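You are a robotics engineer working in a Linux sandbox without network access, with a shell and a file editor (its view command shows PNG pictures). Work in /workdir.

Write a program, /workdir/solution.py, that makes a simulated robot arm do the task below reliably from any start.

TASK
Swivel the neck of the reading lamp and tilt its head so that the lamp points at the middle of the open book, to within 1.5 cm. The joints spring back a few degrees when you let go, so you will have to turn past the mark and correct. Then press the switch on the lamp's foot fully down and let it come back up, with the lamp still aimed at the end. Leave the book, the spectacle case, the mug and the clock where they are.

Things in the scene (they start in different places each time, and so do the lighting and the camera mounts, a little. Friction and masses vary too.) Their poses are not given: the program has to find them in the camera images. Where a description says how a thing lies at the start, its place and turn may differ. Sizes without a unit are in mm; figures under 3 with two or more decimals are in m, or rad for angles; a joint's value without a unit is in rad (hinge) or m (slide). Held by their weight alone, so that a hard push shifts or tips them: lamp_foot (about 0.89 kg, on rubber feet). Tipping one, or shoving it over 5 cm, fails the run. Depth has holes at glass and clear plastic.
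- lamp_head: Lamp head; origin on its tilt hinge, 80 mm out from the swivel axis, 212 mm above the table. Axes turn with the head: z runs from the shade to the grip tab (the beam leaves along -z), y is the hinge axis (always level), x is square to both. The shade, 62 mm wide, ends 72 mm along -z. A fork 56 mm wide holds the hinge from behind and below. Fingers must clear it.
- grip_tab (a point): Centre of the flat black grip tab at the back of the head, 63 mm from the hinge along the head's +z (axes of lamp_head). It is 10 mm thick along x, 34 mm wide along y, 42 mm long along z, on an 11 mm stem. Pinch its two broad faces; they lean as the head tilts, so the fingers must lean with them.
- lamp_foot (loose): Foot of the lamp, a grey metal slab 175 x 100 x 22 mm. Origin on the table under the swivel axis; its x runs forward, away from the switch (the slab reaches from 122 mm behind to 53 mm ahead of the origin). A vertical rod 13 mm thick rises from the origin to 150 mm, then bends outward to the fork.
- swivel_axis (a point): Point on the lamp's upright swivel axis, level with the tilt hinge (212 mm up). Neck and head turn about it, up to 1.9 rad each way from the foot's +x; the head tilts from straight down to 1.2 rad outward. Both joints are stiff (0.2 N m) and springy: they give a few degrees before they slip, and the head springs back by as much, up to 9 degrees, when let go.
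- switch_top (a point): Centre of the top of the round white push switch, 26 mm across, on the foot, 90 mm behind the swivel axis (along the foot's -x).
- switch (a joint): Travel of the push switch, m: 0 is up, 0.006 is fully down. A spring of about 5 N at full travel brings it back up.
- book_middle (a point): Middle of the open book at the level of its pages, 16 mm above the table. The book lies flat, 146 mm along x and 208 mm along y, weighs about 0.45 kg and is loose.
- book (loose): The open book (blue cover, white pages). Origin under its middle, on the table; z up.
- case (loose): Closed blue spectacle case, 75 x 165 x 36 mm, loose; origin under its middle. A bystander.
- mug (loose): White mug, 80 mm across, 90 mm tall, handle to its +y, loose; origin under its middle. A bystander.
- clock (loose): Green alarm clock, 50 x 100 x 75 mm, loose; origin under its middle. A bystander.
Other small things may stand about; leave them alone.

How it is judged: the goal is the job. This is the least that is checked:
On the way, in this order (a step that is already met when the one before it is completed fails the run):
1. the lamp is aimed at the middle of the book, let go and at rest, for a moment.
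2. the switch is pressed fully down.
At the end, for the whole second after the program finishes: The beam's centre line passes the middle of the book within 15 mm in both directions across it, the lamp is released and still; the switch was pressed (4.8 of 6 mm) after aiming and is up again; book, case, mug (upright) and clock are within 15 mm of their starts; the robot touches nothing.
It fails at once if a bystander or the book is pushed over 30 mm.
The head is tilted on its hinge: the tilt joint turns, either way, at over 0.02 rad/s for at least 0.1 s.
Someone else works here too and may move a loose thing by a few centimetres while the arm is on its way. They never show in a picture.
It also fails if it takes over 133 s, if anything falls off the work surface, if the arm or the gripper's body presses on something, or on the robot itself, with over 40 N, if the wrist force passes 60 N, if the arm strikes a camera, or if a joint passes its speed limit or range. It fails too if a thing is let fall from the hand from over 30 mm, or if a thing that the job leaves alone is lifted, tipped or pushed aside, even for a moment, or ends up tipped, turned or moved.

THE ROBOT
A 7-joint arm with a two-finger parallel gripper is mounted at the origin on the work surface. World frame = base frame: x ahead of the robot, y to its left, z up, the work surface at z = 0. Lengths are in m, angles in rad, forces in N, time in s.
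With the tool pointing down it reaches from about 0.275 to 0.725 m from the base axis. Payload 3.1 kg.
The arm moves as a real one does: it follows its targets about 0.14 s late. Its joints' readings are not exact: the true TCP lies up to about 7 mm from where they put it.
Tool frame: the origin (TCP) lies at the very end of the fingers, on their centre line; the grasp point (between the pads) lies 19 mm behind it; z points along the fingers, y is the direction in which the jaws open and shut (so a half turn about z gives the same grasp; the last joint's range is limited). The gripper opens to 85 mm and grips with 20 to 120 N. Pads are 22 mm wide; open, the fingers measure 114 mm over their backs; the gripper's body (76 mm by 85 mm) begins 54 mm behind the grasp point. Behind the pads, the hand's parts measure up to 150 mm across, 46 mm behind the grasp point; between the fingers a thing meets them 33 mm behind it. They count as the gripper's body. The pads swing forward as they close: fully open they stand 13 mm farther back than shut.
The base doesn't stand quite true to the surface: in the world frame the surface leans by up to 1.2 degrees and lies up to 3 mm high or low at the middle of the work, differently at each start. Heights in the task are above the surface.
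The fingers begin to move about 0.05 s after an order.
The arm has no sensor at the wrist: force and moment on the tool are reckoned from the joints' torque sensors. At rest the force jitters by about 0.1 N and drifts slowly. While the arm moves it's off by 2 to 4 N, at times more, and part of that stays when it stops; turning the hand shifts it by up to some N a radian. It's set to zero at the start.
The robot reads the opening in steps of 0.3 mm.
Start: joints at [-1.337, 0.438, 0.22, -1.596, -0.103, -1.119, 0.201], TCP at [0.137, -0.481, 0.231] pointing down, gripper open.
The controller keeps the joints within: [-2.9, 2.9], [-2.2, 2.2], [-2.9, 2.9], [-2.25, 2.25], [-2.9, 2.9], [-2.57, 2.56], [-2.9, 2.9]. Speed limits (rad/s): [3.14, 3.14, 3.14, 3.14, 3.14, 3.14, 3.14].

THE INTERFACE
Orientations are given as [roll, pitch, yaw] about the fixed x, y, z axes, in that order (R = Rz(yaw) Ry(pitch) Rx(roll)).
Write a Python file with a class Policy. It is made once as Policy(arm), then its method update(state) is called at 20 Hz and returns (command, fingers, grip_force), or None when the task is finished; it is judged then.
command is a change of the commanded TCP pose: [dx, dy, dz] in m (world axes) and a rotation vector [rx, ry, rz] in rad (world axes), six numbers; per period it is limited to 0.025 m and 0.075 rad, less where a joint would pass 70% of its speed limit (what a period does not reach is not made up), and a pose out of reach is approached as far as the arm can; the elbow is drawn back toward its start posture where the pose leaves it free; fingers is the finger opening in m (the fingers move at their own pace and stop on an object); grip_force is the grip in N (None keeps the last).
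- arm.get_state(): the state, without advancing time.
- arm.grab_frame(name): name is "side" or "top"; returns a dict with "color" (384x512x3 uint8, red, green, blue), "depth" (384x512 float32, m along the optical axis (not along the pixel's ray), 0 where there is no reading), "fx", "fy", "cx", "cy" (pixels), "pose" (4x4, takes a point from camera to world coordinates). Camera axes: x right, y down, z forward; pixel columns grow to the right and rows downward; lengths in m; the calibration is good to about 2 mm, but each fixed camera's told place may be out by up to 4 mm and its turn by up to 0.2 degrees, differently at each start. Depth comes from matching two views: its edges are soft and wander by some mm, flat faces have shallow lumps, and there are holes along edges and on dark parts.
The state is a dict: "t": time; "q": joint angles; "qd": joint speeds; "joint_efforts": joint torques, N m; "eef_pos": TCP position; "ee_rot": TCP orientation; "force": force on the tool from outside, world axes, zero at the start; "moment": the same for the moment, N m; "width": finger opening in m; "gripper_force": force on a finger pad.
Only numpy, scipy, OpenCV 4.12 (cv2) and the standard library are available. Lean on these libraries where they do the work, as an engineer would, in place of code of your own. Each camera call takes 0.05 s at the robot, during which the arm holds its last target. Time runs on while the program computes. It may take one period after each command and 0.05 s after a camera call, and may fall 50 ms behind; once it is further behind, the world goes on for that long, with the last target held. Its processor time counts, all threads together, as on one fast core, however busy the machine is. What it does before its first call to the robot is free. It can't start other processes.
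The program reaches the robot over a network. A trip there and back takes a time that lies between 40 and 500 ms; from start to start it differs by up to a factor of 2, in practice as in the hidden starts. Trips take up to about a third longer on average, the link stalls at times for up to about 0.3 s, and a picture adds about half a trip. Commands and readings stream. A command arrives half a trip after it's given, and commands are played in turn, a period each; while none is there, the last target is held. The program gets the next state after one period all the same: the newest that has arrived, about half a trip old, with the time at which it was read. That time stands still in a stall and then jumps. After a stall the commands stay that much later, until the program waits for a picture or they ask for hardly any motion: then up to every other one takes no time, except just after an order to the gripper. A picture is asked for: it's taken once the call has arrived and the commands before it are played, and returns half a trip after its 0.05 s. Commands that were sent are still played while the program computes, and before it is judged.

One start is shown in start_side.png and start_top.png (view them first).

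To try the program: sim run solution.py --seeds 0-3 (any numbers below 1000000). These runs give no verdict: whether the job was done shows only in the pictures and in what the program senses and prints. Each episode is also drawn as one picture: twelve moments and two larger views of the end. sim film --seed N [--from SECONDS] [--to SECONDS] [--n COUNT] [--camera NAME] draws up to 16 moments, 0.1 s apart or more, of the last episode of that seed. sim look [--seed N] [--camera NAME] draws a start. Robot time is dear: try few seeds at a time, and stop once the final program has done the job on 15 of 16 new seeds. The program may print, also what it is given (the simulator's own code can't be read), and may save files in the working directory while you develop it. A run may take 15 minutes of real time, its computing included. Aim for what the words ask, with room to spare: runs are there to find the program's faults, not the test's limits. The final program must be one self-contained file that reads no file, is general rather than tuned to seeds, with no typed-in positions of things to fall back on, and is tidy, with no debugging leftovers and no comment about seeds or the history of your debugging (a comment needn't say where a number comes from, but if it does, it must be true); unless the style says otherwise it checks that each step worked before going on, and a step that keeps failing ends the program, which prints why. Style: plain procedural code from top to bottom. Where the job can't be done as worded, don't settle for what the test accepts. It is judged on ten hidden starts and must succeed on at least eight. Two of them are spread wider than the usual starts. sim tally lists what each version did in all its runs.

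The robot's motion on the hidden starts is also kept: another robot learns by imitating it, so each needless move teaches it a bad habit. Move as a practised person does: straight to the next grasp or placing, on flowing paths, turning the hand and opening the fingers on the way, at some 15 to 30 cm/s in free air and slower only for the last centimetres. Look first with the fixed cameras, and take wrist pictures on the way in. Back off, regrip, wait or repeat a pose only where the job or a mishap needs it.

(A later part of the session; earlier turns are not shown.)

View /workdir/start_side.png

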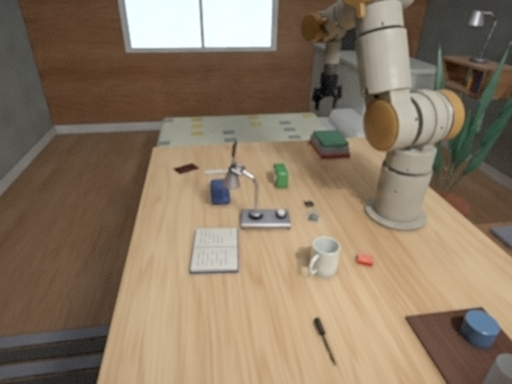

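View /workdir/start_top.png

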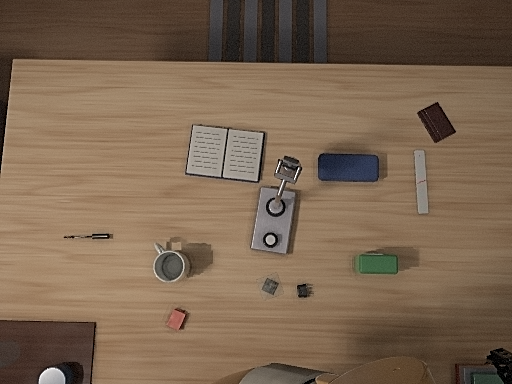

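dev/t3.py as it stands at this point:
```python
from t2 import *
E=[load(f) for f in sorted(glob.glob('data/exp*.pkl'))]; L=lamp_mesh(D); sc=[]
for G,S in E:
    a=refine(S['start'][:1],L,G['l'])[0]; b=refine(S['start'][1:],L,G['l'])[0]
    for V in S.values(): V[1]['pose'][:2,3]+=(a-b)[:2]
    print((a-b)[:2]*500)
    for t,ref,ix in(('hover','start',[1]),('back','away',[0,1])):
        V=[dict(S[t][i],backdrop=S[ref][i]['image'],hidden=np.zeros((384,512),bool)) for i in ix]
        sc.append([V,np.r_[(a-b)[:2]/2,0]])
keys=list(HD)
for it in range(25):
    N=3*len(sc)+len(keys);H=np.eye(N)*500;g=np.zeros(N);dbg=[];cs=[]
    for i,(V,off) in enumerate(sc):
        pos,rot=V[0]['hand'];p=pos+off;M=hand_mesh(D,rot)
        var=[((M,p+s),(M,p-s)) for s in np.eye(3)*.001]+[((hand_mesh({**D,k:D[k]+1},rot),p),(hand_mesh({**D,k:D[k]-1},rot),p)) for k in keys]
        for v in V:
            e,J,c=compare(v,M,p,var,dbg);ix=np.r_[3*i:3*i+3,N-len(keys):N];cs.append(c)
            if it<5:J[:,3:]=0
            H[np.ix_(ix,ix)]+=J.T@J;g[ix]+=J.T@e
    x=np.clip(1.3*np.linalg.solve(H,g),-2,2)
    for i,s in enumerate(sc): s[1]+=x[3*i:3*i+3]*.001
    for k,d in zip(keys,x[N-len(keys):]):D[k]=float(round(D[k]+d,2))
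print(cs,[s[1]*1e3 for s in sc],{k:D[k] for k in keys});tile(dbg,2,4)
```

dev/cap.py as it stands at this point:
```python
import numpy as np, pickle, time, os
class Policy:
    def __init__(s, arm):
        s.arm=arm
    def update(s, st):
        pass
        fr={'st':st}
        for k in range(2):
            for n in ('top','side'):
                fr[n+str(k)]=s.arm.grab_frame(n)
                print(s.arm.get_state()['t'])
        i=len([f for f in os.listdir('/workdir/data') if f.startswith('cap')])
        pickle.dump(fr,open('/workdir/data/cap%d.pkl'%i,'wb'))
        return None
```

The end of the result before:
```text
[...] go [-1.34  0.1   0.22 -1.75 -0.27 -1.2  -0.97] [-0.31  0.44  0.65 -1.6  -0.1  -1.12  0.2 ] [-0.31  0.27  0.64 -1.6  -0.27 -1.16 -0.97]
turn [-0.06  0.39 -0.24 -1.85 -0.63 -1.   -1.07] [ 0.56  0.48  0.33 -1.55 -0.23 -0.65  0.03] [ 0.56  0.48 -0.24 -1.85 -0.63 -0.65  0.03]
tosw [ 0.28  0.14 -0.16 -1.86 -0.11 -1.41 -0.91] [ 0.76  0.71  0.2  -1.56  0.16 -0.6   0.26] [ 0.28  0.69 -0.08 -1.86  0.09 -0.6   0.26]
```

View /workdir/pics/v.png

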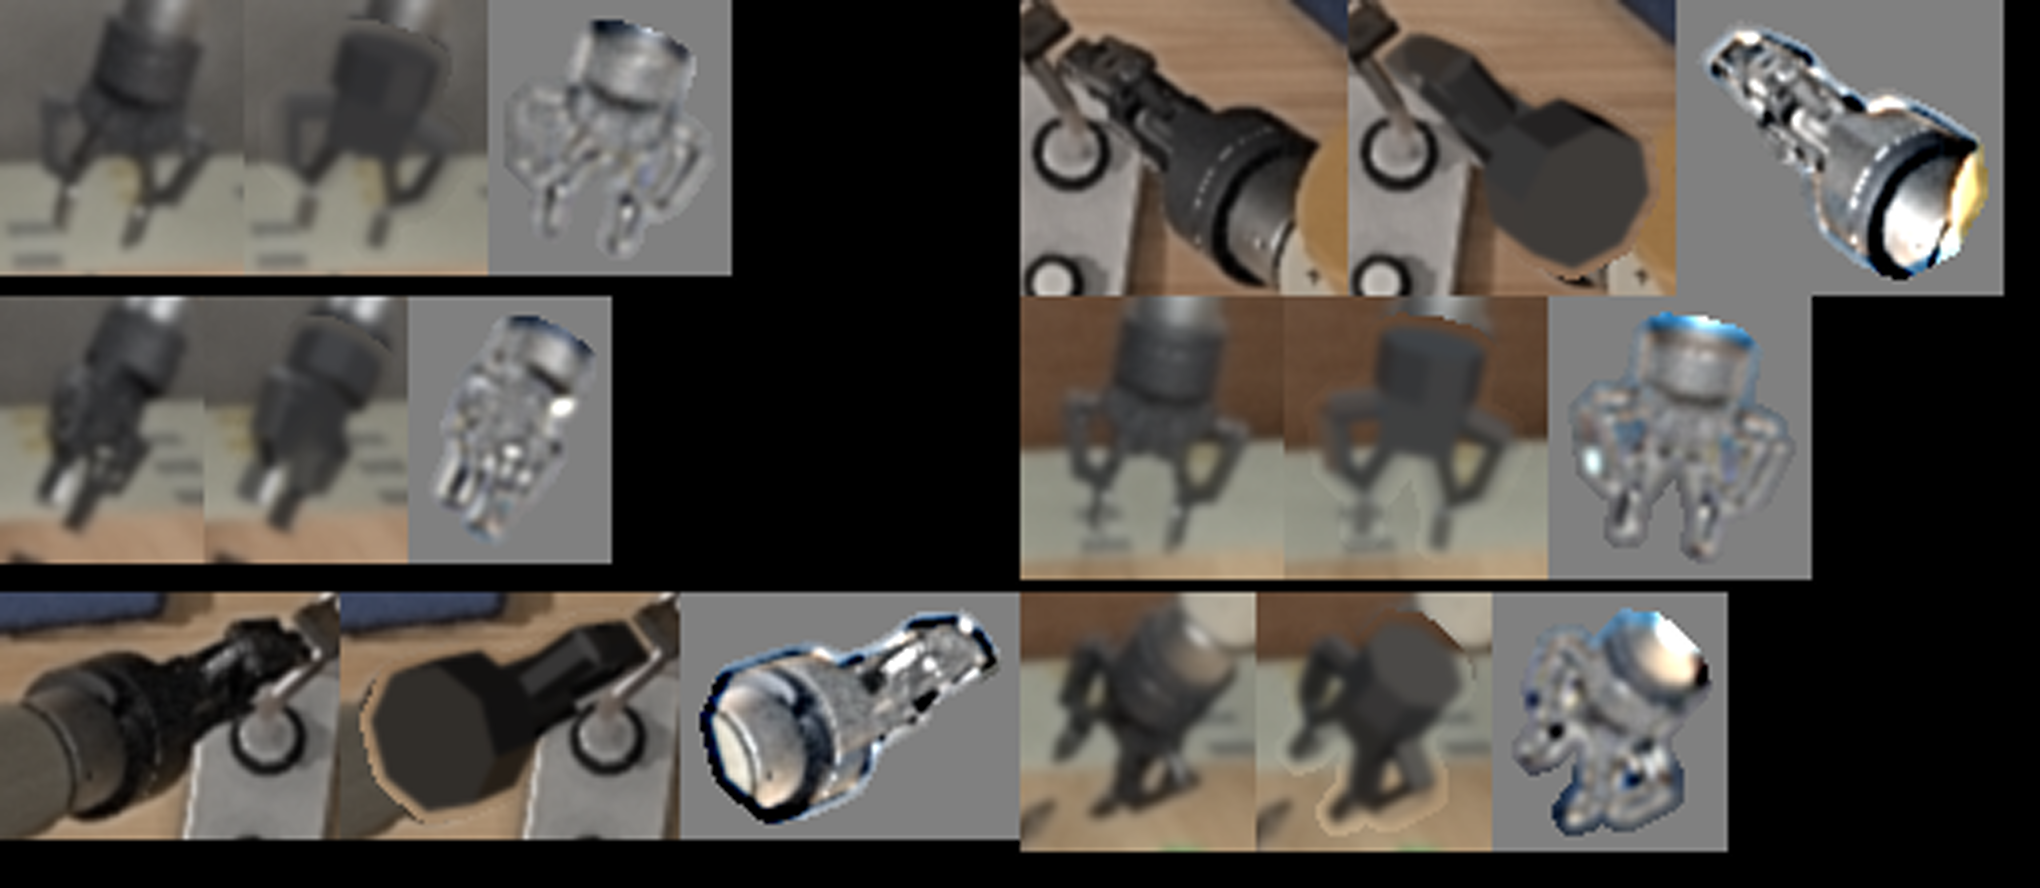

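```bash
cd /workdir; cat > solution.py <<'E'
"""Aim the reading lamp at the middle of the book, then press its switch.

Things are found roughly in the depth pictures, then exactly by drawing faceted
models over the colour pictures. They are placed in a scene frame: the world
frame, levelled to the table.
    book = [x, y, yaw]
    lamp = [x, y, yaw of the foot, heading of the neck, tilt of the head]
The job is the generator do_job(), at the end, which yields one command a period.
"""
import cv2
import numpy as np
from scipy import ndimage
from scipy.interpolate import BPoly
from scipy.spatial.transform import Rotation

# The things, m and rad.
HINGE_OUT, HINGE_UP = 0.080, 0.212
FOOT_SIZE = np.array([0.175, 0.100, 0.022])
FOOT_MIDDLE_BACK = 0.0345
SWITCH_TOP = np.array([-0.090, 0.0, 0.042])
SWITCH_TRAVEL = 0.006
BOOK_SIZE = np.array([0.146, 0.208, 0.016])
SWIVEL_RANGE, TILT_RANGE = 1.9, 1.2
USUAL_SPRING = np.radians([7.0, 7.0])

# The hand and its motion.
PERIOD = 0.05
UP = np.array([0.0, 0.0, 1.0])
OPENING = 0.045
GRIP_FORCE = 30.0
GRIP_OUT = 0.047        # from the hinge to the finger tips, on the tab
HOVER_OUT = 0.112       # the same, clear of the tab
BEAR_DOWN = 0.0012      # keeps the foot seated while the head is turned
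FORCE_LIMIT = 30.0
GOOD_AIM, FAIR_AIM = 0.007, 0.011

# The pictures.
WORK_MIDDLE = np.array([0.5, 0.0, 0.0])
WORK_REACH = np.array([0.45, 0.55])
CELL = 0.004
FINE = 4                # models are drawn at this many samples a pixel
BLUR = {"top": 0.7, "side": 1.2}
COLOUR_NOISE = 12.0
BOOK_STEPS = np.diag([0.001, 0.001, 0.015])
LAMP_STEPS = np.diag([0.001, 0.001, 0.015, 0.015, 0.02])


class StepFailed(Exception):
    """A step cannot be done; the text says why."""


# ---------------------------------------------------------------- geometry

def turn(axis, angle):
    return Rotation.from_euler(axis, angle).as_matrix()


def wrap(angle):
    return (angle + np.pi) % (2 * np.pi) - np.pi


def book_links(book):
    return [(turn("z", book[2]), np.array([book[0], book[1], 0.0]))]


def lamp_links(lamp):
    """Axes and origin of the foot, the neck and the head."""
    x, y, yaw, heading, tilt = lamp
    origin, neck = np.array([x, y, 0.0]), turn("z", heading)
    hinge = origin + neck @ [HINGE_OUT, 0.0, HINGE_UP]
    return [(turn("z", yaw), origin), (neck, origin), (neck @ turn("y", -tilt), hinge)]


def hand_links(hand):
    return [(Rotation.from_rotvec(hand[3:]).as_matrix(), hand[:3])]


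def aiming_angles(lamp, book):
    """The heading and tilt that put the beam on the middle of the book."""
    dx, dy = book[:2] - lamp[:2]
    heading = lamp[3] + wrap(np.arctan2(dy, dx) - lamp[3])
    return np.array([heading, np.arctan2(np.hypot(dx, dy) - HINGE_OUT, HINGE_UP - BOOK_SIZE[2])])


def beam_miss(lamp, book):
    """How far from their middle the beam meets the pages."""
    axes, hinge = lamp_links(lamp)[2]
    spot = hinge - axes[:, 2] * (HINGE_UP - BOOK_SIZE[2]) / axes[2, 2]
    return np.linalg.norm(spot[:2] - book[:2])


# ---------------------------------------------------------------- models, in mm

def prism(bottom, top):
    """The faces between two rings of corners, each anticlockwise from outside."""
    walls = [np.array([bottom[i - 1], bottom[i], top[i], top[i - 1]]) for i in range(len(top))]
    return walls + [bottom[::-1], top]


def rectangle(x, y, z):
    return np.array([(x[0], y[0], z), (x[1], y[0], z), (x[1], y[1], z), (x[0], y[1], z)], float)


def box(x, y, z):
    return prism(rectangle(x, y, z[0]), rectangle(x, y, z[1]))


def tube(start, end, radius, end_radius=None, sides=6):
    angles = np.arange(sides) * 2 * np.pi / sides
    ring = np.c_[np.cos(angles), np.sin(angles), np.zeros(sides)] / np.sinc(1 / sides)
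    ring = Rotation.align_vectors([np.subtract(end, start)], [UP])[0].apply(ring)
    return prism(start + radius * ring, end + (end_radius or radius) * ring)


def finger_link(start, end, width, thickness):
    """A flat bar between two (y, z) points of the tool frame."""
    dy, dz = np.subtract(end, start)
    ring = rectangle((-width / 2, width / 2), (-thickness / 2, thickness / 2), 0)
    ring = ring @ turn("x", np.arctan2(-dy, dz)).T
    return prism(ring + (0, *start), ring + (0, *end))


def make_model(links, solids, stacked=0):
    """Join (link, faces) solids. The first `stacked` lie on each other, under the rest."""
    faces = [(link, i, face) for i, (link, solid) in enumerate(solids) for face in solid]
    link, solid, corners = zip(*faces)
    counts = [len(face) for face in corners]
    return {"links": links, "stacked": stacked, "corners": np.concatenate(corners) / 1000,
            "corner_link": np.repeat(link, counts), "corner_solid": np.repeat(solid, counts),
            "face_solid": np.array(solid), "face_start": np.cumsum([0] + counts)}


def lamp_model():
    rims = [rectangle((inset - 122, 53 - inset), (inset - 50, 50 - inset), z)
            for inset, z in ((-4.3, 0), (2.7, 12), (2.7, 18.7), (5.4, 21.4))]
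    return make_model(lamp_links, [
        (0, prism(rims[0], rims[1])),                                   # shadow under the foot
        (0, prism(rims[1], rims[2])),                                   # foot
        (0, prism(rims[2], rims[3])),
        (0, tube((0, 0, 21.4), (0, 0, 25.6), 26.6, sides=12)),          # swivel collar
        (0, tube((0, 0, 25.6), (0, 0, 30.4), 18.8, sides=12)),
        (0, tube((-90, 0, 21.4), (-90, 0, 32), 20.7, sides=12)),        # switch
        (0, tube((-90, 0, 32), (-90, 0, 41), 13, sides=12)),
        (1, tube((0, 0, 30.4), (0, 0, 146), 6)),                        # rod
        (1, tube((0, 0, 146), (10.8, 0, 172.4), 6)),
        (1, tube((10.8, 0, 172.4), (46.8, 0, 193), 6)),
        (1, box((44, 56), (-25.7, 25.7), (192, 202))),                  # fork
        (1, tube((50, 23, 197), (80, 23, 212), 4.2)),
        (1, tube((50, -23, 197), (80, -23, 212), 4.2)),
        (2, tube((0, -16, 0), (0, 16, 0), 8.7)),                        # hinge
        (2, tube((0, 16, 0), (0, 30.5, 0), 2.9, sides=4)),
        (2, tube((0, -30.5, 0), (0, -16, 0), 2.9, sides=4)),
        (2, tube((0, 0, -71.7), (0, 0, -9), 30.5, 12.4, sides=16)),     # shade
        (2, tube((0, 0, 8.7), (0, 0, 43), 5.5)),                        # stem and tab
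        (2, box((-3.6, 3.6), (-16.3, 16.3), (43, 82)))], stacked=7)


def book_model():
    return make_model(book_links, [
        (0, box((-72.3, 72.3), (-103, 103), (0, 8.5))),
        (0, box((-68.8, 68.8), (-100, -1.8), (8.5, 16))),
        (0, box((-68.8, 68.8), (1.8, 100), (8.5, 16)))], stacked=1)


def hand_model():
    """The gripper at OPENING."""
    finger = [box((-11, 11), (22.5, 30.5), (-39, -3)),
              finger_link((29, -42), (52, -56), 24, 14),
              finger_link((52, -56), (62, -97), 24, 12),
              finger_link((62, -97), (30, -104), 24, 14),
              finger_link((29, -46), (11, -90), 36, 12)]
    other = [[face * (-1, -1, 1) for face in solid] for solid in finger]
    palm = box((-16, 16), (-29, 29), (-115, -78))
    return make_model(hand_links, [(0, solid) for solid in [palm] + finger + other])


LAMP, BOOK, HAND = lamp_model(), book_model(), hand_model()
WRIST = make_model(hand_links, [(0, tube((0, 0, -280), (0, 0, -115), 40, sides=12))])
JAWS = make_model(hand_links, [(0, box((-11, 11), (-22, 22), (-78, 0)))])


def place(model, pose):
    corners = np.empty_like(model["corners"])
    for link, (axes, origin) in enumerate(model["links"](pose)):
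        own = model["corner_link"] == link
        corners[own] = model["corners"][own] @ axes.T + origin
    return corners


# ---------------------------------------------------------------- pictures

def cloud(view):
    z = view["depth"]
    v, u = np.indices(z.shape, dtype=np.float32)
    local = np.dstack([(u - view["cx"]) / view["fx"] * z, (v - view["cy"]) / view["fy"] * z, z])
    return cv2.transform(local.astype(np.float32), view["pose"][:3])


def project(view, points):
    local = (points - view["pose"][:3, 3]) @ view["pose"][:3, :3]
    return local[..., :2] / local[..., 2:] * [view["fx"], view["fy"]] + [view["cx"], view["cy"]]


def sample(view, layer, points):
    pixels = project(view, points).astype(np.float32)
    return cv2.remap(view[layer], pixels, None, cv2.INTER_NEAREST, borderMode=cv2.BORDER_REPLICATE)


def table_plane(frame):
    """The table's two slopes and its height at WORK_MIDDLE, as one camera sees them."""
    points = cloud(frame)[::3, ::3].reshape(-1, 3) - WORK_MIDDLE
    points = points[np.all(np.abs(points) < [0.35, 0.5, 0.03], axis=1)]
    terms = np.c_[points[:, :2], np.ones(len(points))]
    keep = np.ones(len(points), bool)
    for limit in (0.010, 0.006, 0.005, 0.005):
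        plane = np.linalg.lstsq(terms[keep], points[keep, 2], rcond=None)[0]
        keep = np.abs(points[:, 2] - terms @ plane) < limit
    return plane


def levelling(plane):
    """The turn about WORK_MIDDLE that makes the plane level, 4x4."""
    matrix = np.eye(4)
    matrix[:3, :3] = Rotation.from_rotvec([-plane[1], plane[0], 0.0]).as_matrix()
    matrix[:3, 3] = WORK_MIDDLE - matrix[:3, :3] @ WORK_MIDDLE
    return matrix


def make_camera(name, frame):
    """A camera's pose in the scene frame, and the depth scale that puts the table at zero."""
    plane = table_plane(frame)
    pose = levelling(plane) @ frame["pose"]
    scale = float(pose[2, 3] / (pose[2, 3] - plane[2]))
    return {"name": name, "plane": plane, "pose": pose, "scale": scale}


def make_view(camera, frame):
    view = {**frame, **camera, "depth": frame["depth"] * camera["scale"]}
    view["points"] = cloud(view)
    view["height"] = np.where(frame["depth"] > 0, view["points"][..., 2], np.float32("nan"))
    view["image"] = cv2.GaussianBlur(frame["color"].astype(np.float32), (0, 0), 0.7)
    view["hidden"] = np.zeros(frame["depth"].shape, bool)
    return view


def hide(view, models=(), pose=None, above=np.inf):
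    """The view without what the models cover and what is higher than `above`."""
    mask = (view["height"] > above).astype(np.uint8)
    for model in models:
        pixels = np.rint(project(view, place(model, pose))).astype(np.int32)
        for solid in np.unique(model["corner_solid"]):
            cv2.fillConvexPoly(mask, cv2.convexHull(pixels[model["corner_solid"] == solid]), 1)
    mask = cv2.dilate(mask, cv2.getStructuringElement(cv2.MORPH_ELLIPSE, (7, 7)))
    return {**view, "hidden": view["hidden"] | (mask > 0)}


# ---------------------------------------------------------------- finding roughly

def in_rectangle(offsets, yaw, size):
    return np.all(np.abs(offsets @ turn("z", yaw)[:2, :2]) < size[:2] / 2, axis=-1)


def find_slab(views, what, size, last=None, book=None):
    """Middle and yaw of a grey or white slab, near `last` and off `book` if they are given."""
    if last is None:
        middle, reach, yaws = WORK_MIDDLE, WORK_REACH, np.radians(np.arange(-90, 90, 4))
    else:
        middle, reach, yaws = last, (0.2, 0.2), last[2] + np.radians(np.arange(-30, 31, 3))
    grid = np.dstack(np.mgrid[-reach[0]:reach[0]:CELL, -reach[1]:reach[1]:CELL]) + middle[:2]
    points = np.dstack([grid, np.full(grid.shape[:2], size[2])])
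    votes = np.zeros(grid.shape[:2], np.float32)
    seen = np.zeros_like(votes)
    for view in views:
        rise = sample(view, "height", points) - size[2]
        grey = cv2.cvtColor(sample(view, "image", points), cv2.COLOR_RGB2HSV)[..., 1] < 0.3
        votes += (rise < 0.02) * np.where((rise > -size[2] / 2) & grey, 1, -1)
        seen += rise < 0.02
    votes /= np.maximum(seen, 1)
    if book is not None:
        votes[in_rectangle(grid - book[:2], book[2], BOOK_SIZE)] = -1

    n = int((np.hypot(*size[:2]) / 2 + 0.02) / CELL)
    offsets = np.dstack(np.mgrid[-n:n + 1, -n:n + 1]) * CELL
    scores = []
    for yaw in yaws:
        kernel = 2 * in_rectangle(offsets, yaw, size) - in_rectangle(offsets, yaw, size + 0.024)
        scores.append(cv2.filter2D(votes, -1, np.float32(kernel / np.abs(kernel).sum()),
                                   borderType=cv2.BORDER_CONSTANT))
    best, row, column = np.unravel_index(np.argmax(scores), np.shape(scores))
    if scores[best][row, column] < 0.35:
        raise StepFailed(f"cannot find the {what} in the pictures")
    return np.r_[grid[row, column], yaws[best]]


def slide(pose, distance):
    """An [x, y, yaw] pose moved along its own x."""
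    return pose[:3] + distance * np.array([np.cos(pose[2]), np.sin(pose[2]), 0.0])


def find_foot(views, book):
    """The foot's pose; its two black rings tell front from back."""
    slab = find_slab(views, "lamp's foot", FOOT_SIZE, book=book)
    angles = np.linspace(0, 2 * np.pi, 24)
    ring = np.c_[np.cos(angles), np.sin(angles), np.zeros(24)]
    rings = np.array([0.023 * ring, 0.017 * ring + [SWITCH_TOP[0], 0, 0]]) + 0.028 * UP
    feet = [slide(slab + [0, 0, flip], FOOT_MIDDLE_BACK) for flip in (0, np.pi)]
    light = [sample(views[0], "image", rings @ turn("z", yaw).T + [x, y, 0]).mean()
             for x, y, yaw in feet]
    return feet[np.argmin(light)]


def find_head(views, foot):
    """The heading and tilt that lay the shade's cone on the most depth points."""
    points = np.concatenate([view["points"][(np.abs(view["height"] - 0.18) < 0.06) & ~view["hidden"]]
                             for view in views]) - [foot[0], foot[1], HINGE_UP]
    points = points[np.abs(np.hypot(points[:, 0], points[:, 1]) - 0.11) < 0.055]
    if len(points) < 30:
        raise StepFailed("cannot find the lamp's head in the pictures")
    points = points[::len(points) // 300 + 1]
    middle = np.median(points, axis=0)
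    headings = np.arctan2(middle[1], middle[0]) + np.radians(np.arange(-24, 25, 1.5))
    angles = np.dstack(np.meshgrid(headings, np.arange(0, TILT_RANGE, 0.03))).reshape(-1, 2)
    axes = Rotation.from_euler("ZY", angles * [1, -1]).as_matrix()
    local = (points - HINGE_OUT * turn("z", angles[:, :1])[:, None, :, 0]) @ axes
    along = np.clip(-local[..., 2], 0.009, 0.072)
    radius = np.interp(along, [0.009, 0.072], [0.0125, 0.031])
    gap = np.hypot(np.hypot(local[..., 0], local[..., 1]) - radius, local[..., 2] + along)
    return angles[np.argmin(np.sum(np.minimum(gap, 0.010) ** 2, axis=1))]


# ---------------------------------------------------------------- fitting exactly

def far_to_near(view, model, pose):
    distance = np.linalg.norm(place(model, pose) - view["pose"][:3, 3], axis=1)
    distance = ndimage.mean(distance, model["corner_solid"], np.unique(model["corner_solid"]))
    distance[:model["stacked"]] = np.inf
    return np.argsort(-distance[model["face_solid"]], kind="stable")


def draw(view, model, pose, window, order):
    """A finely sampled picture of face numbers, from 1; 0 is the background."""
    pixels = (project(view, place(model, pose)) - window[0] + 0.5) * FINE - 0.5
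    start = model["face_start"]
    a, b = (pixels[start[:-1] + k] - pixels[start[:-1]] for k in (1, 2))
    facing = a[:, 0] * b[:, 1] < a[:, 1] * b[:, 0]
    pixels = np.rint(pixels * 16).astype(np.int32)
    labels = np.zeros((window[1] - window[0])[::-1] * FINE, np.uint8)
    for face in order[facing[order]]:
        cv2.fillConvexPoly(labels, pixels[start[face]:start[face + 1]], int(face) + 1, shift=4)
    return labels


def compare(view, model, pose, steps):
    """Weighted colour errors of the drawn model, and their change with each step of the pose."""
    pixels = project(view, place(model, pose))
    size = view["depth"].shape[::-1]
    window = np.clip([pixels.min(0) - 7, pixels.max(0) + 8], 0, size).astype(int)
    crop = np.s_[window[0, 1]:window[1, 1], window[0, 0]:window[1, 0]]
    image, hidden, blur = view["image"][crop], view["hidden"][crop], BLUR[view["name"]]
    rows, columns = hidden.shape
    order = far_to_near(view, model, pose)
    labels = draw(view, model, pose, window, order)

    # What lies behind the model: an earlier picture, or else its surroundings spread inward.
    covered = cv2.resize(np.float32(labels > 0), (columns, rows), interpolation=cv2.INTER_AREA)
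    outside = cv2.distanceTransform(np.uint8(covered < 0.5), cv2.DIST_L2, 3)
    used = (outside < 2.2 + blur) & ~hidden
    if used.sum() < 30:
        return np.zeros(0), np.zeros((0, len(steps)))
    if "backdrop" in view:
        behind = view["backdrop"][crop][used]
    else:
        clear = np.float32((outside > 1.2 + blur) & ~hidden)[..., None]
        spread = cv2.GaussianBlur(np.dstack([image * clear, clear]), (25, 25), 1.5)[used]
        behind = spread[:, :3] / (spread[:, 3:] + 1e-20)

    # Each face's share of each pixel.
    faces = np.flatnonzero(np.bincount(labels.ravel()))
    pixel = np.arange(rows * columns).reshape(rows, columns).repeat(FINE, 0).repeat(FINE, 1)
    share = np.bincount((pixel * len(faces) + np.searchsorted(faces, labels)).ravel(),
                        minlength=rows * columns * len(faces)).reshape(rows, columns, -1)
    share = cv2.GaussianBlur(np.float32(share) / FINE ** 2, (0, 0), blur)[used]
    target = image[used] - share[:, :1] * behind
    faces, share = faces[1:], share[:, 1:]

    # Metal takes any colour, so the faces' colours are fitted too, held loosely alike in a solid.
    solid = model["face_solid"][faces - 1]
    same = solid[:, None] == solid
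    alike = 0.15 * (1.001 * np.eye(len(faces)) - same / same.sum(1))
    error = np.zeros_like(target)
    for _ in range(3):
        weight = 1 / (1 + np.mean(error ** 2, axis=1, keepdims=True) / COLOUR_NOISE ** 2)
        weighted = (weight * share).T
        solver = np.float32(np.linalg.inv(weighted @ share + alike))
        colours = solver @ (weighted @ target)
        error = target - share @ colours

    palette = np.zeros((256, 4), np.float32)
    palette[faces, :3], palette[0, 3] = colours, 1
    slopes = []
    for step in steps:
        ahead, back = (palette.take(draw(view, model, pose + s, window, order), axis=0)
                       for s in (step, -step))
        change = cv2.resize(ahead - back, (columns, rows), interpolation=cv2.INTER_AREA)
        change = cv2.GaussianBlur(change, (0, 0), blur)[used] / 2
        change = change[:, :3] + change[:, 3:] * behind
        change -= share @ (solver @ (weighted @ change))
        slopes.append((change * np.sqrt(weight)).ravel())
    return (error * np.sqrt(weight)).ravel(), np.transpose(slopes)


def fit(views, model, pose, steps):
    """Improve a pose by Gauss-Newton steps until the drawn model matches the views."""
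    for _ in range(14):
        compared = [compare(view, model, pose, steps) for view in views]
        error, slopes = map(np.concatenate, zip(*compared))
        move = np.linalg.solve(slopes.T @ slopes + 10 * np.eye(len(steps)), slopes.T @ error)
        pose = pose + np.clip(1.3 * move, -3, 3) @ steps
        if np.abs(move).max() < 0.1:
            break
    return pose


# ---------------------------------------------------------------- looking

def read_hand(robot):
    """The hand's position and axes in the scene frame, by the joints' readings."""
    state, matrix = robot["state"], robot["to_scene"]
    return (matrix[:3, :3] @ state["eef_pos"] + matrix[:3, 3],
            matrix[:3, :3] @ turn("xyz", state["ee_rot"]))


def anchor(robot):
    """Let the next move start from where the resting hand is."""
    robot["state"] = robot["arm"].get_state()
    robot["position"], robot["axes"] = read_hand(robot)
    return np.r_[robot["position"], Rotation.from_matrix(robot["axes"]).as_rotvec()]


def survey(robot):
    """Set up the scene frame and find lamp and book, with the arm still out of the way."""
    frames = {name: robot["arm"].grab_frame(name) for name in ("top", "side")}
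    cameras = robot["cameras"] = {name: make_camera(name, frames[name]) for name in frames}
    views = [make_view(cameras[name], frames[name]) for name in frames]
    book = find_slab(views, "book", BOOK_SIZE)
    book = fit([hide(views[0], above=0.05)], BOOK, book, BOOK_STEPS)
    foot = find_foot(views, book)
    lamp = fit(views[:1], LAMP, np.r_[foot, find_head(views, foot)], LAMP_STEPS)
    from_side = fit(views[1:], LAMP, lamp, LAMP_STEPS)

    # The side camera is moved to agree with the top one; the arm is taken to lie between them.
    shift = (lamp - from_side)[:2]
    if np.linalg.norm(shift) > 0.025:
        raise StepFailed("the two cameras disagree on where the lamp is")
    cameras["side"]["pose"][:2, 3] += shift
    robot["to_scene"] = levelling((cameras["top"]["plane"] + cameras["side"]["plane"]) / 2)
    robot["to_scene"][:2, 3] += shift / 2
    robot["backdrop"] = views[1]["image"]
    lamp[4] = (lamp[4] + from_side[4]) / 2
    anchor(robot)
    return lamp, book


def take_views(robot, names):
    frames = {name: robot["arm"].grab_frame(name) for name in names}
    return [make_view(robot["cameras"][name], frames[name]) for name in names], anchor(robot)


def find_again(views, hand, lamp, book):
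    """Lamp and book, which may have shifted, in views that the arm partly covers."""
    views = [hide(view, (HAND, JAWS, WRIST), hand, above=0.32) for view in views]
    book = find_slab(views, "book", BOOK_SIZE, book)
    slab = find_slab(views, "lamp's foot", FOOT_SIZE, slide(lamp, -FOOT_MIDDLE_BACK), book)
    foot = slide(slab, FOOT_MIDDLE_BACK)
    lamp = fit(views, LAMP, np.r_[foot, find_head(views, foot)], LAMP_STEPS)
    book = fit([hide(view, (LAMP,), lamp, above=0.05) for view in views], BOOK, book, BOOK_STEPS)
    return lamp, book


def look_before_grip(robot, lamp, book):
    """From over the tab: see if anything has been moved, and where the hand truly is."""
    views, hand = take_views(robot, ["side"])
    new_lamp, new_book = find_again(views, hand, lamp, book)
    if np.linalg.norm((new_lamp - lamp)[:2]) > 0.004 or abs(new_lamp[2] - lamp[2]) > 0.05:
        lamp = new_lamp
    if np.linalg.norm((new_book - book)[:2]) > 0.006:
        book = new_book

    view = hide({**views[0], "backdrop": robot["backdrop"]}, (WRIST,), hand)
    across = np.c_[0.001 * view["pose"][:3, :2].T, np.zeros((2, 3))]
    offset = (fit([view], HAND, hand, across) - hand)[:3]
    if np.linalg.norm(offset) < 0.015:
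        robot["to_scene"][:3, 3] += offset
    anchor(robot)
    return lamp, book


def look_at_aim(robot, lamp, book):
    lamp, book = find_again(*take_views(robot, ["side", "top"]), lamp, book)
    anchor(robot)
    return lamp, book


# ---------------------------------------------------------------- moving

def command(robot, position, axes):
    """The order that moves the target to a pose of the scene frame."""
    to_world = robot["to_scene"][:3, :3].T
    spin = Rotation.from_matrix(axes @ robot["axes"].T).as_rotvec()
    change = np.r_[to_world @ (position - robot["position"]), to_world @ spin]
    robot["position"], robot["axes"] = position, axes
    return change, robot["fingers"], GRIP_FORCE


def hold(robot):
    return command(robot, robot["position"], robot["axes"])


def pace(path, speed=0.28, spin=1.1, ramp=0.5):
    """For each period, how far along path(0..1) to be, with a soft start and stop."""
    marks = np.linspace(0, 1, 41)
    positions, axes = zip(*map(path, marks))
    turns = Rotation.from_matrix(axes)
    times = np.maximum(np.linalg.norm(np.diff(positions, axis=0), axis=1) / speed,
                       (turns[1:] * turns[:-1].inv()).magnitude() / spin)
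    times = np.r_[0, np.cumsum(times + 1e-6)]
    rates = np.convolve(np.ones(int(times[-1] / PERIOD) + 1),
                        np.hanning(round(ramp / PERIOD) + 2)[1:-1])
    return np.interp(np.cumsum(rates) / rates.sum(), times / times[-1], marks)


def follow(robot, path, **limits):
    for s in pace(path, **limits):
        yield command(robot, *path(s))


def curve(robot, points, axes, turning=(0.0, 1.0)):
    """A Bezier path from the target, turning to `axes` over the part `turning` of its length."""
    bezier = BPoly(np.array([robot["position"], *points])[:, None], [0, 1])
    start = robot["axes"]
    # The tool's x never swings through the robot's own direction: the last joint ends there.
    yaw = np.arctan2(axes[1, 0], axes[0, 0]) - np.arctan2(start[1, 0], start[0, 0])
    lean = Rotation.from_matrix(turn("z", -yaw) @ axes @ start.T).as_rotvec()

    def path(s):
        part = np.interp(s, turning, [0, 1])
        lean_now = Rotation.from_rotvec(part * lean).as_matrix()
        return bezier(s), turn("z", part * yaw) @ lean_now @ start
    return path


def hand_at_tab(robot, lamp, out):
    """The hand's pose in line with the head, with the finger tips `out` from the hinge."""
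    axes, hinge = lamp_links(lamp)[2]
    return hinge + out * axes[:, 2], axes @ robot["grasp"]


# ---------------------------------------------------------------- the steps

def choose_grasp(lamp, book):
    """Of the two ways round to pinch the tab, the one whose last joint has room for the turn."""
    side = 1.0 if wrap(aiming_angles(lamp, book)[0]) + wrap(lamp[3]) > 0 else -1.0
    return np.array([[0, -side, 0], [-side, 0, 0], [0, 0, -1]])


def go_over_tab(robot, lamp, via):
    position, axes = hand_at_tab(robot, lamp, HOVER_OUT)
    robot["fingers"] = OPENING
    yield from follow(robot, curve(robot, [*via, position - 0.04 * axes[:, 2], position], axes))
    for _ in range(3):
        yield hold(robot)


def grip_tab(robot, lamp):
    """Close on the tab; returns whether it is between the pads."""
    position, axes = hand_at_tab(robot, lamp, GRIP_OUT)
    lined_up = position + axes[:, 2] * ((robot["position"] - position) @ axes[:, 2]) * 0.8
    yield from follow(robot, curve(robot, [lined_up, lined_up, position], axes), speed=0.15)
    robot["fingers"] = 0.0
    for _ in range(50):
        yield hold(robot)
        if robot["state"]["gripper_force"] > GRIP_FORCE / 2 and robot["state"]["width"] < 0.013:
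            return robot["state"]["width"] > 0.007
    return False


def turn_head(robot, lamp, angles, ramp):
    """Carry the tab round both joints; returns whether the force stayed low all the way."""
    start_force = robot["state"]["force"]
    start_sink = hand_at_tab(robot, lamp, GRIP_OUT)[0][2] - robot["position"][2]

    def path(s):
        between = np.r_[lamp[:3], lamp[3:] + s * (angles - lamp[3:])]
        position, axes = hand_at_tab(robot, between, GRIP_OUT)
        return position - UP * np.interp(s, [0, 0.05], [start_sink, BEAR_DOWN]), axes

    for s in pace(path, spin=0.6, ramp=ramp):
        if np.linalg.norm(robot["state"]["force"] - start_force) > FORCE_LIMIT:
            return False
        yield command(robot, *path(s))
    return True


def let_go(robot):
    robot["fingers"] = OPENING
    for _ in range(7):
        yield hold(robot)


def aim(robot, lamp, book, spring):
    """From over the tab: turn past the mark, ease back, let go and look, until the beam is on.

    `spring`, how far each joint springs back, is corrected in place after each turn.
    """
    lamp, book = look_before_grip(robot, lamp, book)
    for attempt in range(6):
        mark = aiming_angles(lamp, book)
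        if abs(wrap(mark[0] - lamp[2])) > SWIVEL_RANGE or not 0 < mark[1] < TILT_RANGE:
            raise StepFailed("the book lies where the lamp cannot point")
        if not (yield from grip_tab(robot, lamp)):
            trouble = "the fingers missed the tab"
            yield from let_go(robot)
            yield from go_over_tab(robot, lamp, [])
            lamp, book = look_at_aim(robot, lamp, book)
            continue

        way = np.sign(mark - lamp[3:]) * (np.abs(mark - lamp[3:]) > 0.01)
        past = mark + way * spring
        turned = ((yield from turn_head(robot, lamp, past, ramp=0.7))
                  and (yield from turn_head(robot, np.r_[lamp[:3], past], mark, ramp=0.5)))
        yield from let_go(robot)
        lamp, book = look_at_aim(robot, lamp, book)
        if robot["state"]["width"] < OPENING - 0.005:
            raise StepFailed("the fingers did not let go of the tab")
        if turned:
            spring[:] = np.where(way, np.clip(way * wrap(past - lamp[3:]), 0.02, 0.22), spring)

        miss = beam_miss(lamp, book)
        print(f"turn {attempt + 1}: the beam is {miss * 1000:.1f} mm from the middle of the book")
        if miss < (GOOD_AIM if attempt < 3 else FAIR_AIM):
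            return lamp, book
        trouble = "the beam stays off the mark" if turned else "the head resists being turned"
    raise StepFailed(f"cannot aim the lamp: {trouble}")


def go_to_switch(robot, lamp):
    """Draw off the tab and come down behind the rod, shutting the fingers on the way."""
    foot_axes, origin = lamp_links(lamp)[0]
    switch = origin + foot_axes @ SWITCH_TOP
    # The hand is widest along its jaws, so they are kept turned away from the rod.
    swivel = wrap(lamp[3] - lamp[2])
    jaws = lamp[2] + np.copysign(np.clip(abs(swivel), np.pi / 4, np.pi / 2), swivel)
    clear = robot["position"] - 0.085 * robot["axes"][:, 2]
    behind = switch - 0.03 * foot_axes[:, 0]
    path = curve(robot, [clear, clear, behind + 0.33 * UP, behind + 0.25 * UP,
                         switch + 0.10 * UP, switch + 0.009 * UP],
                 turn("z", jaws) @ robot["grasp"], turning=(0.15, 0.75))
    for s in pace(path):
        robot["fingers"] = OPENING if s < 0.3 else 0.0
        yield command(robot, *path(s))


def press_switch(robot):
    """Push down to the switch's stop and rise again; returns whether it went fully down.

    The readings come late and the stop is hard, so the target never gets much further than
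    the switch's travel below the lowest height at which the fingers were known to be free.
    """
    start, axes = robot["position"], robot["axes"]
    free, idle_forces, pressed = np.inf, [robot["state"]["force"][2]], False
    for _ in range(160):
        state, height = robot["state"], read_hand(robot)[0][2]
        push = state["force"][2] - np.median(idle_forces[-8:])
        load = max(2 * state["gripper_force"], push - 3.0) if height < start[2] + 0.005 else 0.0
        if load < 0.6:
            free = height
            idle_forces.append(state["force"][2])
        if load > 7.5 or free - height > SWITCH_TRAVEL + 0.003 or height < start[2] - 0.026:
            pressed = free - height > SWITCH_TRAVEL - 0.0005
            break
        lowest = min(free - SWITCH_TRAVEL, height) - 0.0005
        sink = np.clip(robot["position"][2] - lowest, 0, 0.012 * PERIOD)
        yield command(robot, robot["position"] - sink * UP, axes)
    yield from follow(robot, curve(robot, [start + 0.03 * UP], axes), speed=0.15, ramp=0.3)
    return pressed


def switch_on(robot, lamp, book):
    """Press the switch; returns lamp and book as they are seen afterwards."""
    yield from go_to_switch(robot, lamp)
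    for attempt in range(3):
        if attempt:
            foot_axes, origin = lamp_links(lamp)[0]
            over = origin + foot_axes @ SWITCH_TOP + 0.012 * UP
            yield from follow(robot, curve(robot, [over], robot["axes"]), speed=0.15)
        pressed = yield from press_switch(robot)
        lamp, book = look_at_aim(robot, lamp, book)
        if pressed:
            return lamp, book
    raise StepFailed("the switch does not go fully down")


def do_job(robot):
    try:
        lamp, book = survey(robot)
        robot["grasp"] = choose_grasp(lamp, book)
        spring = USUAL_SPRING.copy()
        hover = hand_at_tab(robot, lamp, HOVER_OUT)[0]
        via = [np.r_[(robot["position"][:2] + hover[:2]) / 2, hover[2]]]
        for _ in range(2):
            yield from go_over_tab(robot, lamp, via)
            lamp, book = yield from aim(robot, lamp, book, spring)
            lamp, book = yield from switch_on(robot, lamp, book)
            miss = beam_miss(lamp, book)
            print(f"switch pressed: the beam is {miss * 1000:.1f} mm from the middle of the book")
            if miss < FAIR_AIM:
                return
            via = [robot["position"] + 0.32 * UP] * 3
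        raise StepFailed("the lamp does not stay aimed while the switch is pressed")
    except StepFailed as reason:
        print(f"stopped: {reason}")


class Policy:
    def __init__(self, arm):
        self.robot = {"arm": arm, "fingers": OPENING}
        self.job = do_job(self.robot)

    def update(self, state):
        self.robot["state"] = state
        return next(self.job, None)
E
cat > dev/t4.py <<'E'
import sys,pickle,time,glob; sys.path.insert(0,'/workdir')
from solution import *
import solution as S
cv2.setNumThreads(1)
np.set_printoptions(precision=1,suppress=True,linewidth=170)
U=np.array([1e3,1e3,57.3,57.3,57.3])
of=S.fit
def lf(v,m,p,s):
    r=of(v,m,p,s)
    if m is HAND: print('     hand',(r-p)[:3]*1e3)
    else: print('    ',[x['name'] for x in v],r*U[:len(p)],'guess err',(p-r)*U[:len(p)])
    return r
class Arm:
    def grab_frame(s,n): return s.p[n] if n in s.p else s.p[n+'0']
    def get_state(s): return s.p['st']
if __name__=='__main__':
  S.fit=lf
  for f in sorted(glob.glob('data/cap*.pkl')):
    a=Arm();a.p=pickle.load(open(f,'rb'));R=dict(arm=a);t=time.process_time();survey(R);print(f,time.process_time()-t)
  for f in sorted(glob.glob('data/exp*.pkl')):
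    P={p['tag']:p for p in pickle.load(open(f,'rb'))['pics']};a=Arm();R=dict(arm=a);a.p=P['start'];l,b=survey(R)
    for tag in('hover','open','back','away','end'):
        a.p=P[tag];t=time.process_time();l,b=(look_before_grip if tag=='hover' else look_at_aim)(R,l,b);print(tag,beam_miss(l,b)*1e3,time.process_time()-t)
E
export OMP_NUM_THREADS=1 OPENBLAS_NUM_THREADS=1; python3 dev/t4.py
```

```text
     ['top'] [690.1 121.3  10.9] guess err [-4.1 -3.3 -0.9]
     ['top'] [513.9 -25.  -14.   -6.5  16.1] guess err [-2.5  2.6 -0.  -2.9  1.1]
     ['side'] [508.  -28.1 -13.8  -5.8  15.6] guess err [ 5.9  3.2 -0.2 -0.8  0.5]
data/cap0.pkl 0.711246517
     ['top'] [664.5 192.3 -14.1] guess err [ 1.5 -2.3  0.1]
     ['top'] [555.5  -1.3  13.1   7.7  -0.3] guess err [ 3.9  3.6  0.9 -7.5  3.8]
     ['side'] [558.   -9.   13.1   6.7   9.8] guess err [ -2.5   7.8  -0.1   0.9 -10.2]
data/cap1.pkl 0.704088804
     ['top'] [739.2  48.6  -9.8] guess err [ 2.8  1.4 -0.2]
     ['top'] [563.9 -68.1 -12.3  -9.8   3. ] guess err [ 3.5 -2.2 -1.7 -0.9  0.4]
     ['side'] [567.6 -67.9 -11.2  -9.8   9.4] guess err [-3.7 -0.3 -1.  -0.  -6.4]
data/cap2.pkl 0.731607179
     ['top'] [ 648.6 -126.1  -19.9] guess err [ 1.4  4.1 -2.1]
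     ['top'] [518.8  37.    2.4  -8.5  10.3] guess err [-2.3  2.2 -0.4  0.1  0.1]
     ['side'] [517.   39.1   1.9  -8.5   9.7] guess err [ 1.8 -2.2  0.5  0.   0.6]
data/cap3.pkl 0.6990615410000003
     ['top'] [670.6 145.5  -2.4] guess err [-0.6  4.5  0.4]
     ['top'] [533.4  27.1 -11.7  -9.4  13.5] guess err [ 2.5  0.9  1.7  1.7 -3.2]
     ['side'] [535.   33.1 -11.6  -7.9  13.4] guess err [-1.6 -6.  -0.1 -1.5  0.2]
data/cap4.pkl 0.6322465629999998
     ['top'] [637.4 254.1  22.3] guess err [ 0.6  3.9 -0.3]
     ['top'] [498.3 125.8  -6.3 -17.3   9.1] guess err [ 2.1  0.6  0.3  0.  -2.2]
     ['side'] [500.  125.9  -6.2 -16.4   9.8] guess err [-1.8 -0.1 -0.  -0.9 -0.7]
data/cap5.pkl 0.6209252009999999
     ['top'] [636.8 -58.6  -9.6] guess err [ 1.2  0.6 -0.4]
     ['top'] [545.5 138.1  -7.8 -13.2  15.6] guess err [-1.2  0.3  1.8 -1.5  1.6]
     ['side'] [547.3 136.4  -7.7 -13.3  14.8] guess err [-1.8  1.7 -0.1  0.1  0.7]
data/cap6.pkl 0.5297579830000005
     ['top'] [ 628.2 -151.3  -25.1] guess err [ 1.8  1.3 -0.9]
     ['top'] [534.9   3.2  -3.5   8.5  12.4] guess err [-2.6 -0.8 -2.5 -0.1 -0.3]
     ['side'] [533.    1.3  -3.5   7.6  12.3] guess err [ 1.9  1.9 -0.   1.   0.1]
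data/cap7.pkl 0.6674338790000007
     ['top'] [690.1 121.3  10.9] guess err [-4.1 -3.3 -0.9]
     ['top'] [513.9 -25.  -14.   -6.5  16.1] guess err [-2.5  2.6 -0.  -2.9  1.1]
     ['side'] [508.  -28.1 -13.8  -5.8  15.6] guess err [ 5.9  3.2 -0.2 -0.8  0.5]
     ['side'] [514.1 -25.1 -13.8  -5.6  15.7] guess err [ 7.4 10.4 -3.2 -8.1 -5.4]
     ['side'] [690.  123.6  11.1] guess err [ 0.1  1.8 -0.3]
     hand [ 4.6 -4.2  6.1]
hover 166.93853951534953 0.42323959199999983
     ['side', 'top'] [521.9 -22.5  -8.4  37.7  35. ] guess err [ 0.9  6.9  3.4 -2.  -4.1]
     ['side', 'top'] [690.2 121.5  10.9] guess err [-0.1 -0.1 -0.1]
open 11.75133901083593 0.38391993500000066
     ['side', 'top'] [521.8 -22.7  -8.5  37.8  35.4] guess err [ 0.3  1.9  3.1 -0.9 -1. ]
     ['side', 'top'] [690.2 121.5  10.9] guess err [-0. -0. -0.]
back 10.995950146575218 0.29566400700000006
     ['side', 'top'] [522.  -22.8  -8.5  37.8  35.4] guess err [ 0.1  1.9  3.  -1.8 -1. ]
     ['side', 'top'] [690.2 121.4  10.9] guess err [0. 0. 0.]
away 10.932631277098023 0.30889070299999943
     ['side', 'top'] [522.  -22.9  -8.6  37.8  35.3] guess err [ 3.7 10.3 -2.9 -3.1 -7.8]
     ['side', 'top'] [690.2 121.4  10.9] guess err [-0.  0. -0.]
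end 11.1486539540885 0.5421097010000002
     ['top'] [ 648.6 -126.1  -19.9] guess err [ 1.4  4.1 -2.1]
     ['top'] [518.8  37.    2.4  -8.5  10.3] guess err [-2.3  2.2 -0.4  0.1  0.1]
     ['side'] [517.   39.1   1.9  -8.5   9.7] guess err [ 1.8 -2.2  0.5  0.   0.6]
     ['side'] [518.9  37.1   2.1  -9.4   9.7] guess err [-0.   6.1 -2.7 -4.9  2.3]
     ['side'] [ 649.1 -124.5  -20.4] guess err [3.4 2.3 0.5]
     hand [ 2.2 -3.4  5.7]
hover 147.17873342382006 0.2688640950000014
     ['side', 'top'] [528.4  32.5  -6.7 -49.2  31.3] guess err [ 2.4  4.8  3.1 -4.6  4.8]
     ['side', 'top'] [ 648.6 -126.   -19.9] guess err [-0.  -0.1  0. ]
open 12.701615602460848 0.2797231920000005
     ['side', 'top'] [528.3  32.5  -6.7 -49.4  31.5] guess err [ 0.2  5.8  3.  -2.8  4.6]
     ['side', 'top'] [ 648.5 -125.9  -19.9] guess err [0.1 3.9 0. ]
back 12.011650683556152 0.36717543599999836
     ['side', 'top'] [528.3  32.6  -6.5 -49.5  31.6] guess err [ 0.2  1.7  2.8 -1.9  1. ]
     ['side', 'top'] [ 648.5 -126.   -19.9] guess err [ 0.  0. -0.]
away 11.774731391923586 0.265951823
     ['side', 'top'] [527.7  32.   -7.  -49.   31.4] guess err [ 0.3  6.9 -2.6 -4.4  4.7]
     ['side', 'top'] [ 648.5 -126.   -19.9] guess err [-0.  4. -0.]
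end 12.587961977609652 0.537618084
```

```bash
cd /workdir; python3 - <<'E'
s=open('solution.py').read()
s=s.replace('''def lamp_model():
    rims''','''def foot_solids():
    rims''').replace('''    return make_model(lamp_links, [
        (0, prism(rims[0]''','''    return [
        (0, prism(rims[0]''').replace('''13, sides=12)),
        (1, tube((0, 0, 30.4)''','''13, sides=12))]


def lamp_model():
    return make_model(lamp_links, foot_solids() + [
        (1, tube((0, 0, 30.4)''')
s=s.replace('''def book_links(book):
    return [(turn("z", book[2]), np.array([book[0], book[1], 0.0]))]''','''def slab_links(pose):
    """Axes and origin of a thing that lies flat at [x, y, yaw]."""
    return [(turn("z", pose[2]), np.array([pose[0], pose[1], 0.0]))]''').replace('book_links','slab_links').replace('BOOK_STEPS','SLAB_STEPS')
s=s.replace('''WRIST = make''','''FOOT = make_model(slab_links, foot_solids(), stacked=7)
WRIST = make''')
s=s.replace('''"pose": pose, "scale": scale}''','''"pose": pose, "scale": scale, "blur": BLUR[name]}''').replace('BLUR[view["name"]]','view["blur"]')
s=s.replace('''# ---------------------------------------------------------------- finding roughly''','''def soften(view):
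    """The view blurred further, so that a fit finds its way from farther off."""
    image = cv2.GaussianBlur(view["image"], (0, 0), np.sqrt(SOFT_BLUR ** 2 - view["blur"] ** 2))
    return {**view, "image": image, "blur": SOFT_BLUR}


# ---------------------------------------------------------------- finding roughly''').replace('COLOUR_NOISE = 12.0','SOFT_BLUR = 1.8\nCOLOUR_NOISE = 12.0')
s=s.replace('def fit(views, model, pose, steps):','def fit(views, model, pose, steps, settled=0.1):').replace('max() < 0.1:','max() < settled:')
s=s.replace('''# ---------------------------------------------------------------- looking''','''def fit_lamp(views, foot):
    """The whole lamp, from a rough pose of its foot."""
    foot = fit([hide(view, above=0.1) for view in views], FOOT, foot, SLAB_STEPS, settled=0.3)
    lamp = np.r_[foot, find_head(views, foot)]
    lamp = fit([soften(view) for view in views], LAMP, lamp, 2 * LAMP_STEPS[3:], settled=0.15)
    return fit(views, LAMP, lamp, LAMP_STEPS)


# ---------------------------------------------------------------- looking''')
s=s.replace('''    lamp = fit(views[:1], LAMP, np.r_[foot, find_head(views, foot)], LAMP_STEPS)
    from_side = fit(views[1:], LAMP, lamp, LAMP_STEPS)
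''','''    from_side = fit_lamp(views[1:], foot)
    lamp = fit(views[:1], LAMP, np.r_[foot, from_side[3:]], LAMP_STEPS)
''').replace("    foot = find_foot(views, book)\n","    foot = fit([hide(views[0], above=0.1)], FOOT, find_foot(views, book), SLAB_STEPS, settled=0.3)\n")
s=s.replace('''    foot = slide(slab, FOOT_MIDDLE_BACK)
    lamp = fit(views, LAMP, np.r_[foot, find_head(views, foot)], LAMP_STEPS)
''','''    lamp = fit_lamp(views, slide(slab, FOOT_MIDDLE_BACK))
''')
open('solution.py','w').write(s)
E
cat > dev/t5.py <<'E'
from t4 import *
def basin(views,l):
    out=[]
    for d in((10,0),(-10,0),(0,10),(0,-10),(8,8),(-8,-8),(8,-8),(-8,8)):
        p=l+np.r_[0,0,0,np.radians(d)]
        p=fit([soften(v) for v in views],LAMP,p,2*LAMP_STEPS[3:],.15);p=fit(views,LAMP,p,LAMP_STEPS);out.append(np.abs(p-l)[3:].max()*57.3)
    return np.array(out)
if __name__=='__main__':
  for f in sorted(glob.glob('data/cap*.pkl')):
    a=Arm();a.p=pickle.load(open(f,'rb'));R=dict(arm=a);t=time.process_time();l,b=survey(R);t=time.process_time()-t
    V,h=take_views(R,['side']);print(f,l*U,'%.2f'%t,(find_head(V,l[:3])-l[3:])*57.3,basin(V,l))
  for f in sorted(glob.glob('data/exp*.pkl')):
    P={p['tag']:p for p in pickle.load(open(f,'rb'))['pics']};a=Arm();R=dict(arm=a);a.p=P['start'];l,b=survey(R)
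    for tag in('hover','open','end'):
        a.p=P[tag];t=time.process_time();l,b=(look_before_grip if tag=='hover' else look_at_aim)(R,l,b);t=time.process_time()-t
        V,h=take_views(R,['side','top']);V=[hide(v,(HAND,JAWS,WRIST),h,.32) for v in V]
        print(tag,l*U,'%.2f'%t,(find_head(V,l[:3])-l[3:])*57.3,basin(V,l))
E
export OMP_NUM_THREADS=1 OPENBLAS_NUM_THREADS=1; python3 dev/t5.py
cat > dev/logged.py <<'E'
import sys,pickle,os,inspect; sys.path.insert(0,'/workdir')
import numpy as np, solution as S
np.set_printoptions(precision=1,suppress=True,linewidth=170)
U=np.array([1e3,1e3,57.3,57.3,57.3])
LOG=dict(steps=[],pics=[]); CUR={}
N=len([f for f in os.listdir('/workdir/data') if f.startswith('run')])
def save(): pickle.dump(LOG,open('/workdir/data/run%02d.pkl'%N,'wb'))
def wrap(name):
    f=getattr(S,name)
    def g(R,*a):
        CUR.clear(); o=R['to_scene'][:3,3].copy() if a else None; p=R.get('position')
        try: l,b=f(R,*a)
        finally: LOG['pics'].append(dict(CUR,tag=name))
        LOG['pics'][-1].update(l=l,b=b)
        print('%5.1f %-16s'%(R['state']['t'],name),l*U,b*U[:3],'mark',S.aiming_angles(l,b)*57.3,*(['he',(R['to_scene'][:3,3]-o)*1e3,'sync',(R['position']-p-R['to_scene'][:3,3]+o)*1e3] if a else ['run',N]))
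        return l,b
    setattr(S,name,g)
for n in('survey','look_before_grip','look_at_aim'): wrap(n)
th=S.turn_head
def t2(R,l,a,**k): print('      turn to',a*57.3); return (yield from th(R,l,a,**k))
S.turn_head=t2
class A:
    def __init__(s,a): s.a=a
    def get_state(s): return s.a.get_state()
    def grab_frame(s,n): CUR[n]=s.a.grab_frame(n); CUR['st']=s.a.get_state(); return CUR[n]
class Policy:
    def __init__(s,arm): s.p=S.Policy(A(arm))
    def update(s,st):
        c=s.p.update(st); R=s.p.robot
        if c is None: save(); return None
        g=s.p.job;tag=''
        while g is not None:
            if g.__name__!='follow':tag=g.__name__
            g=g.gi_yieldfrom
        W=np.linalg.inv(R['to_scene'])
        LOG['steps'].append(dict(st,cpos=W[:3,:3]@R['position']+W[:3,3],crot=W[:3,:3]@R['axes'],tag=tag,cw=c[1],cmd=c[0]))
        return c
E
```

```text
data/cap0.pkl [514.  -25.  -13.9  -6.5  15.9] 0.54 [-1.8 -0.4] [0.6 0.6 0.8 0.6 0.7 0.6 0.6 0.9]
data/cap1.pkl [555.4  -1.4  13.1   8.3  10. ] 0.58 [-2.6 -1.4] [1.4 1.6 1.5 1.6 1.6 1.4 1.5 1.5]
data/cap2.pkl [563.8 -68.1 -12.3  -9.7   9.3] 0.68 [-2.2  1.1] [0.8 0.3 1.1 1.5 0.4 0.7 0.7 1.5]
data/cap3.pkl [518.8  37.    2.4  -8.5  10. ] 0.48 [0.2 2. ] [0.3 0.5 0.4 0.3 0.3 0.6 0.3 0.4]
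data/cap4.pkl [533.4  27.1 -11.7  -9.3  13.5] 0.59 [0.5 0.3] [1.5 1.4 1.3 1.5 1.3 1.4 1.4 1.6]
data/cap5.pkl [498.2 125.8  -6.3 -17.4   9.5] 0.54 [-0.2  0.8] [0.9 1.  1.  1.  1.  1.  1.  1. ]
data/cap6.pkl [545.5 138.1  -7.8 -13.3  15.2] 0.54 [0.5 2. ] [0.4 0.3 0.4 0.3 0.4 0.4 0.3 0.4]
data/cap7.pkl [534.9   3.2  -3.5   8.5  12.3] 0.56 [-1.2  4.9] [0.3 0.3 0.2 0.3 0.2 0.5 0.1 0.8]
hover [514.  -25.  -13.9  -6.5  15.9] 0.32 [-0.6 -0.4] [0.6 0.6 0.6 0.6 0.5 0.6 0.6 0.6]
open [521.9 -22.5  -8.4  37.7  35. ] 0.32 [ 0.8 -0.7] [ 0.1 10.3  0.   0.   0.1  9.3  0.   7.7]
end [521.9 -23.   -8.6  37.9  35.3] 0.42 [ 0.4 -0.9] [0.1 0.  0.  0.1 0.1 0.  0.  0.1]
hover [518.8  37.    2.4  -8.5  10. ] 0.29 [-1.6 -1.4] [0.3 0.7 0.2 0.2 0.6 0.7 0.2 0.2]
open [528.3  32.5  -6.7 -49.1  31.2] 0.28 [-1.9  3.1] [0.1 0.  0.1 0.  0.  0.1 0.1 0.1]
end [527.7  31.9  -6.9 -48.9  31.4] 0.54 [-1.9  1.2] [0.1 0.  0.1 0.1 0.1 0.1 0.1 0.1]
```

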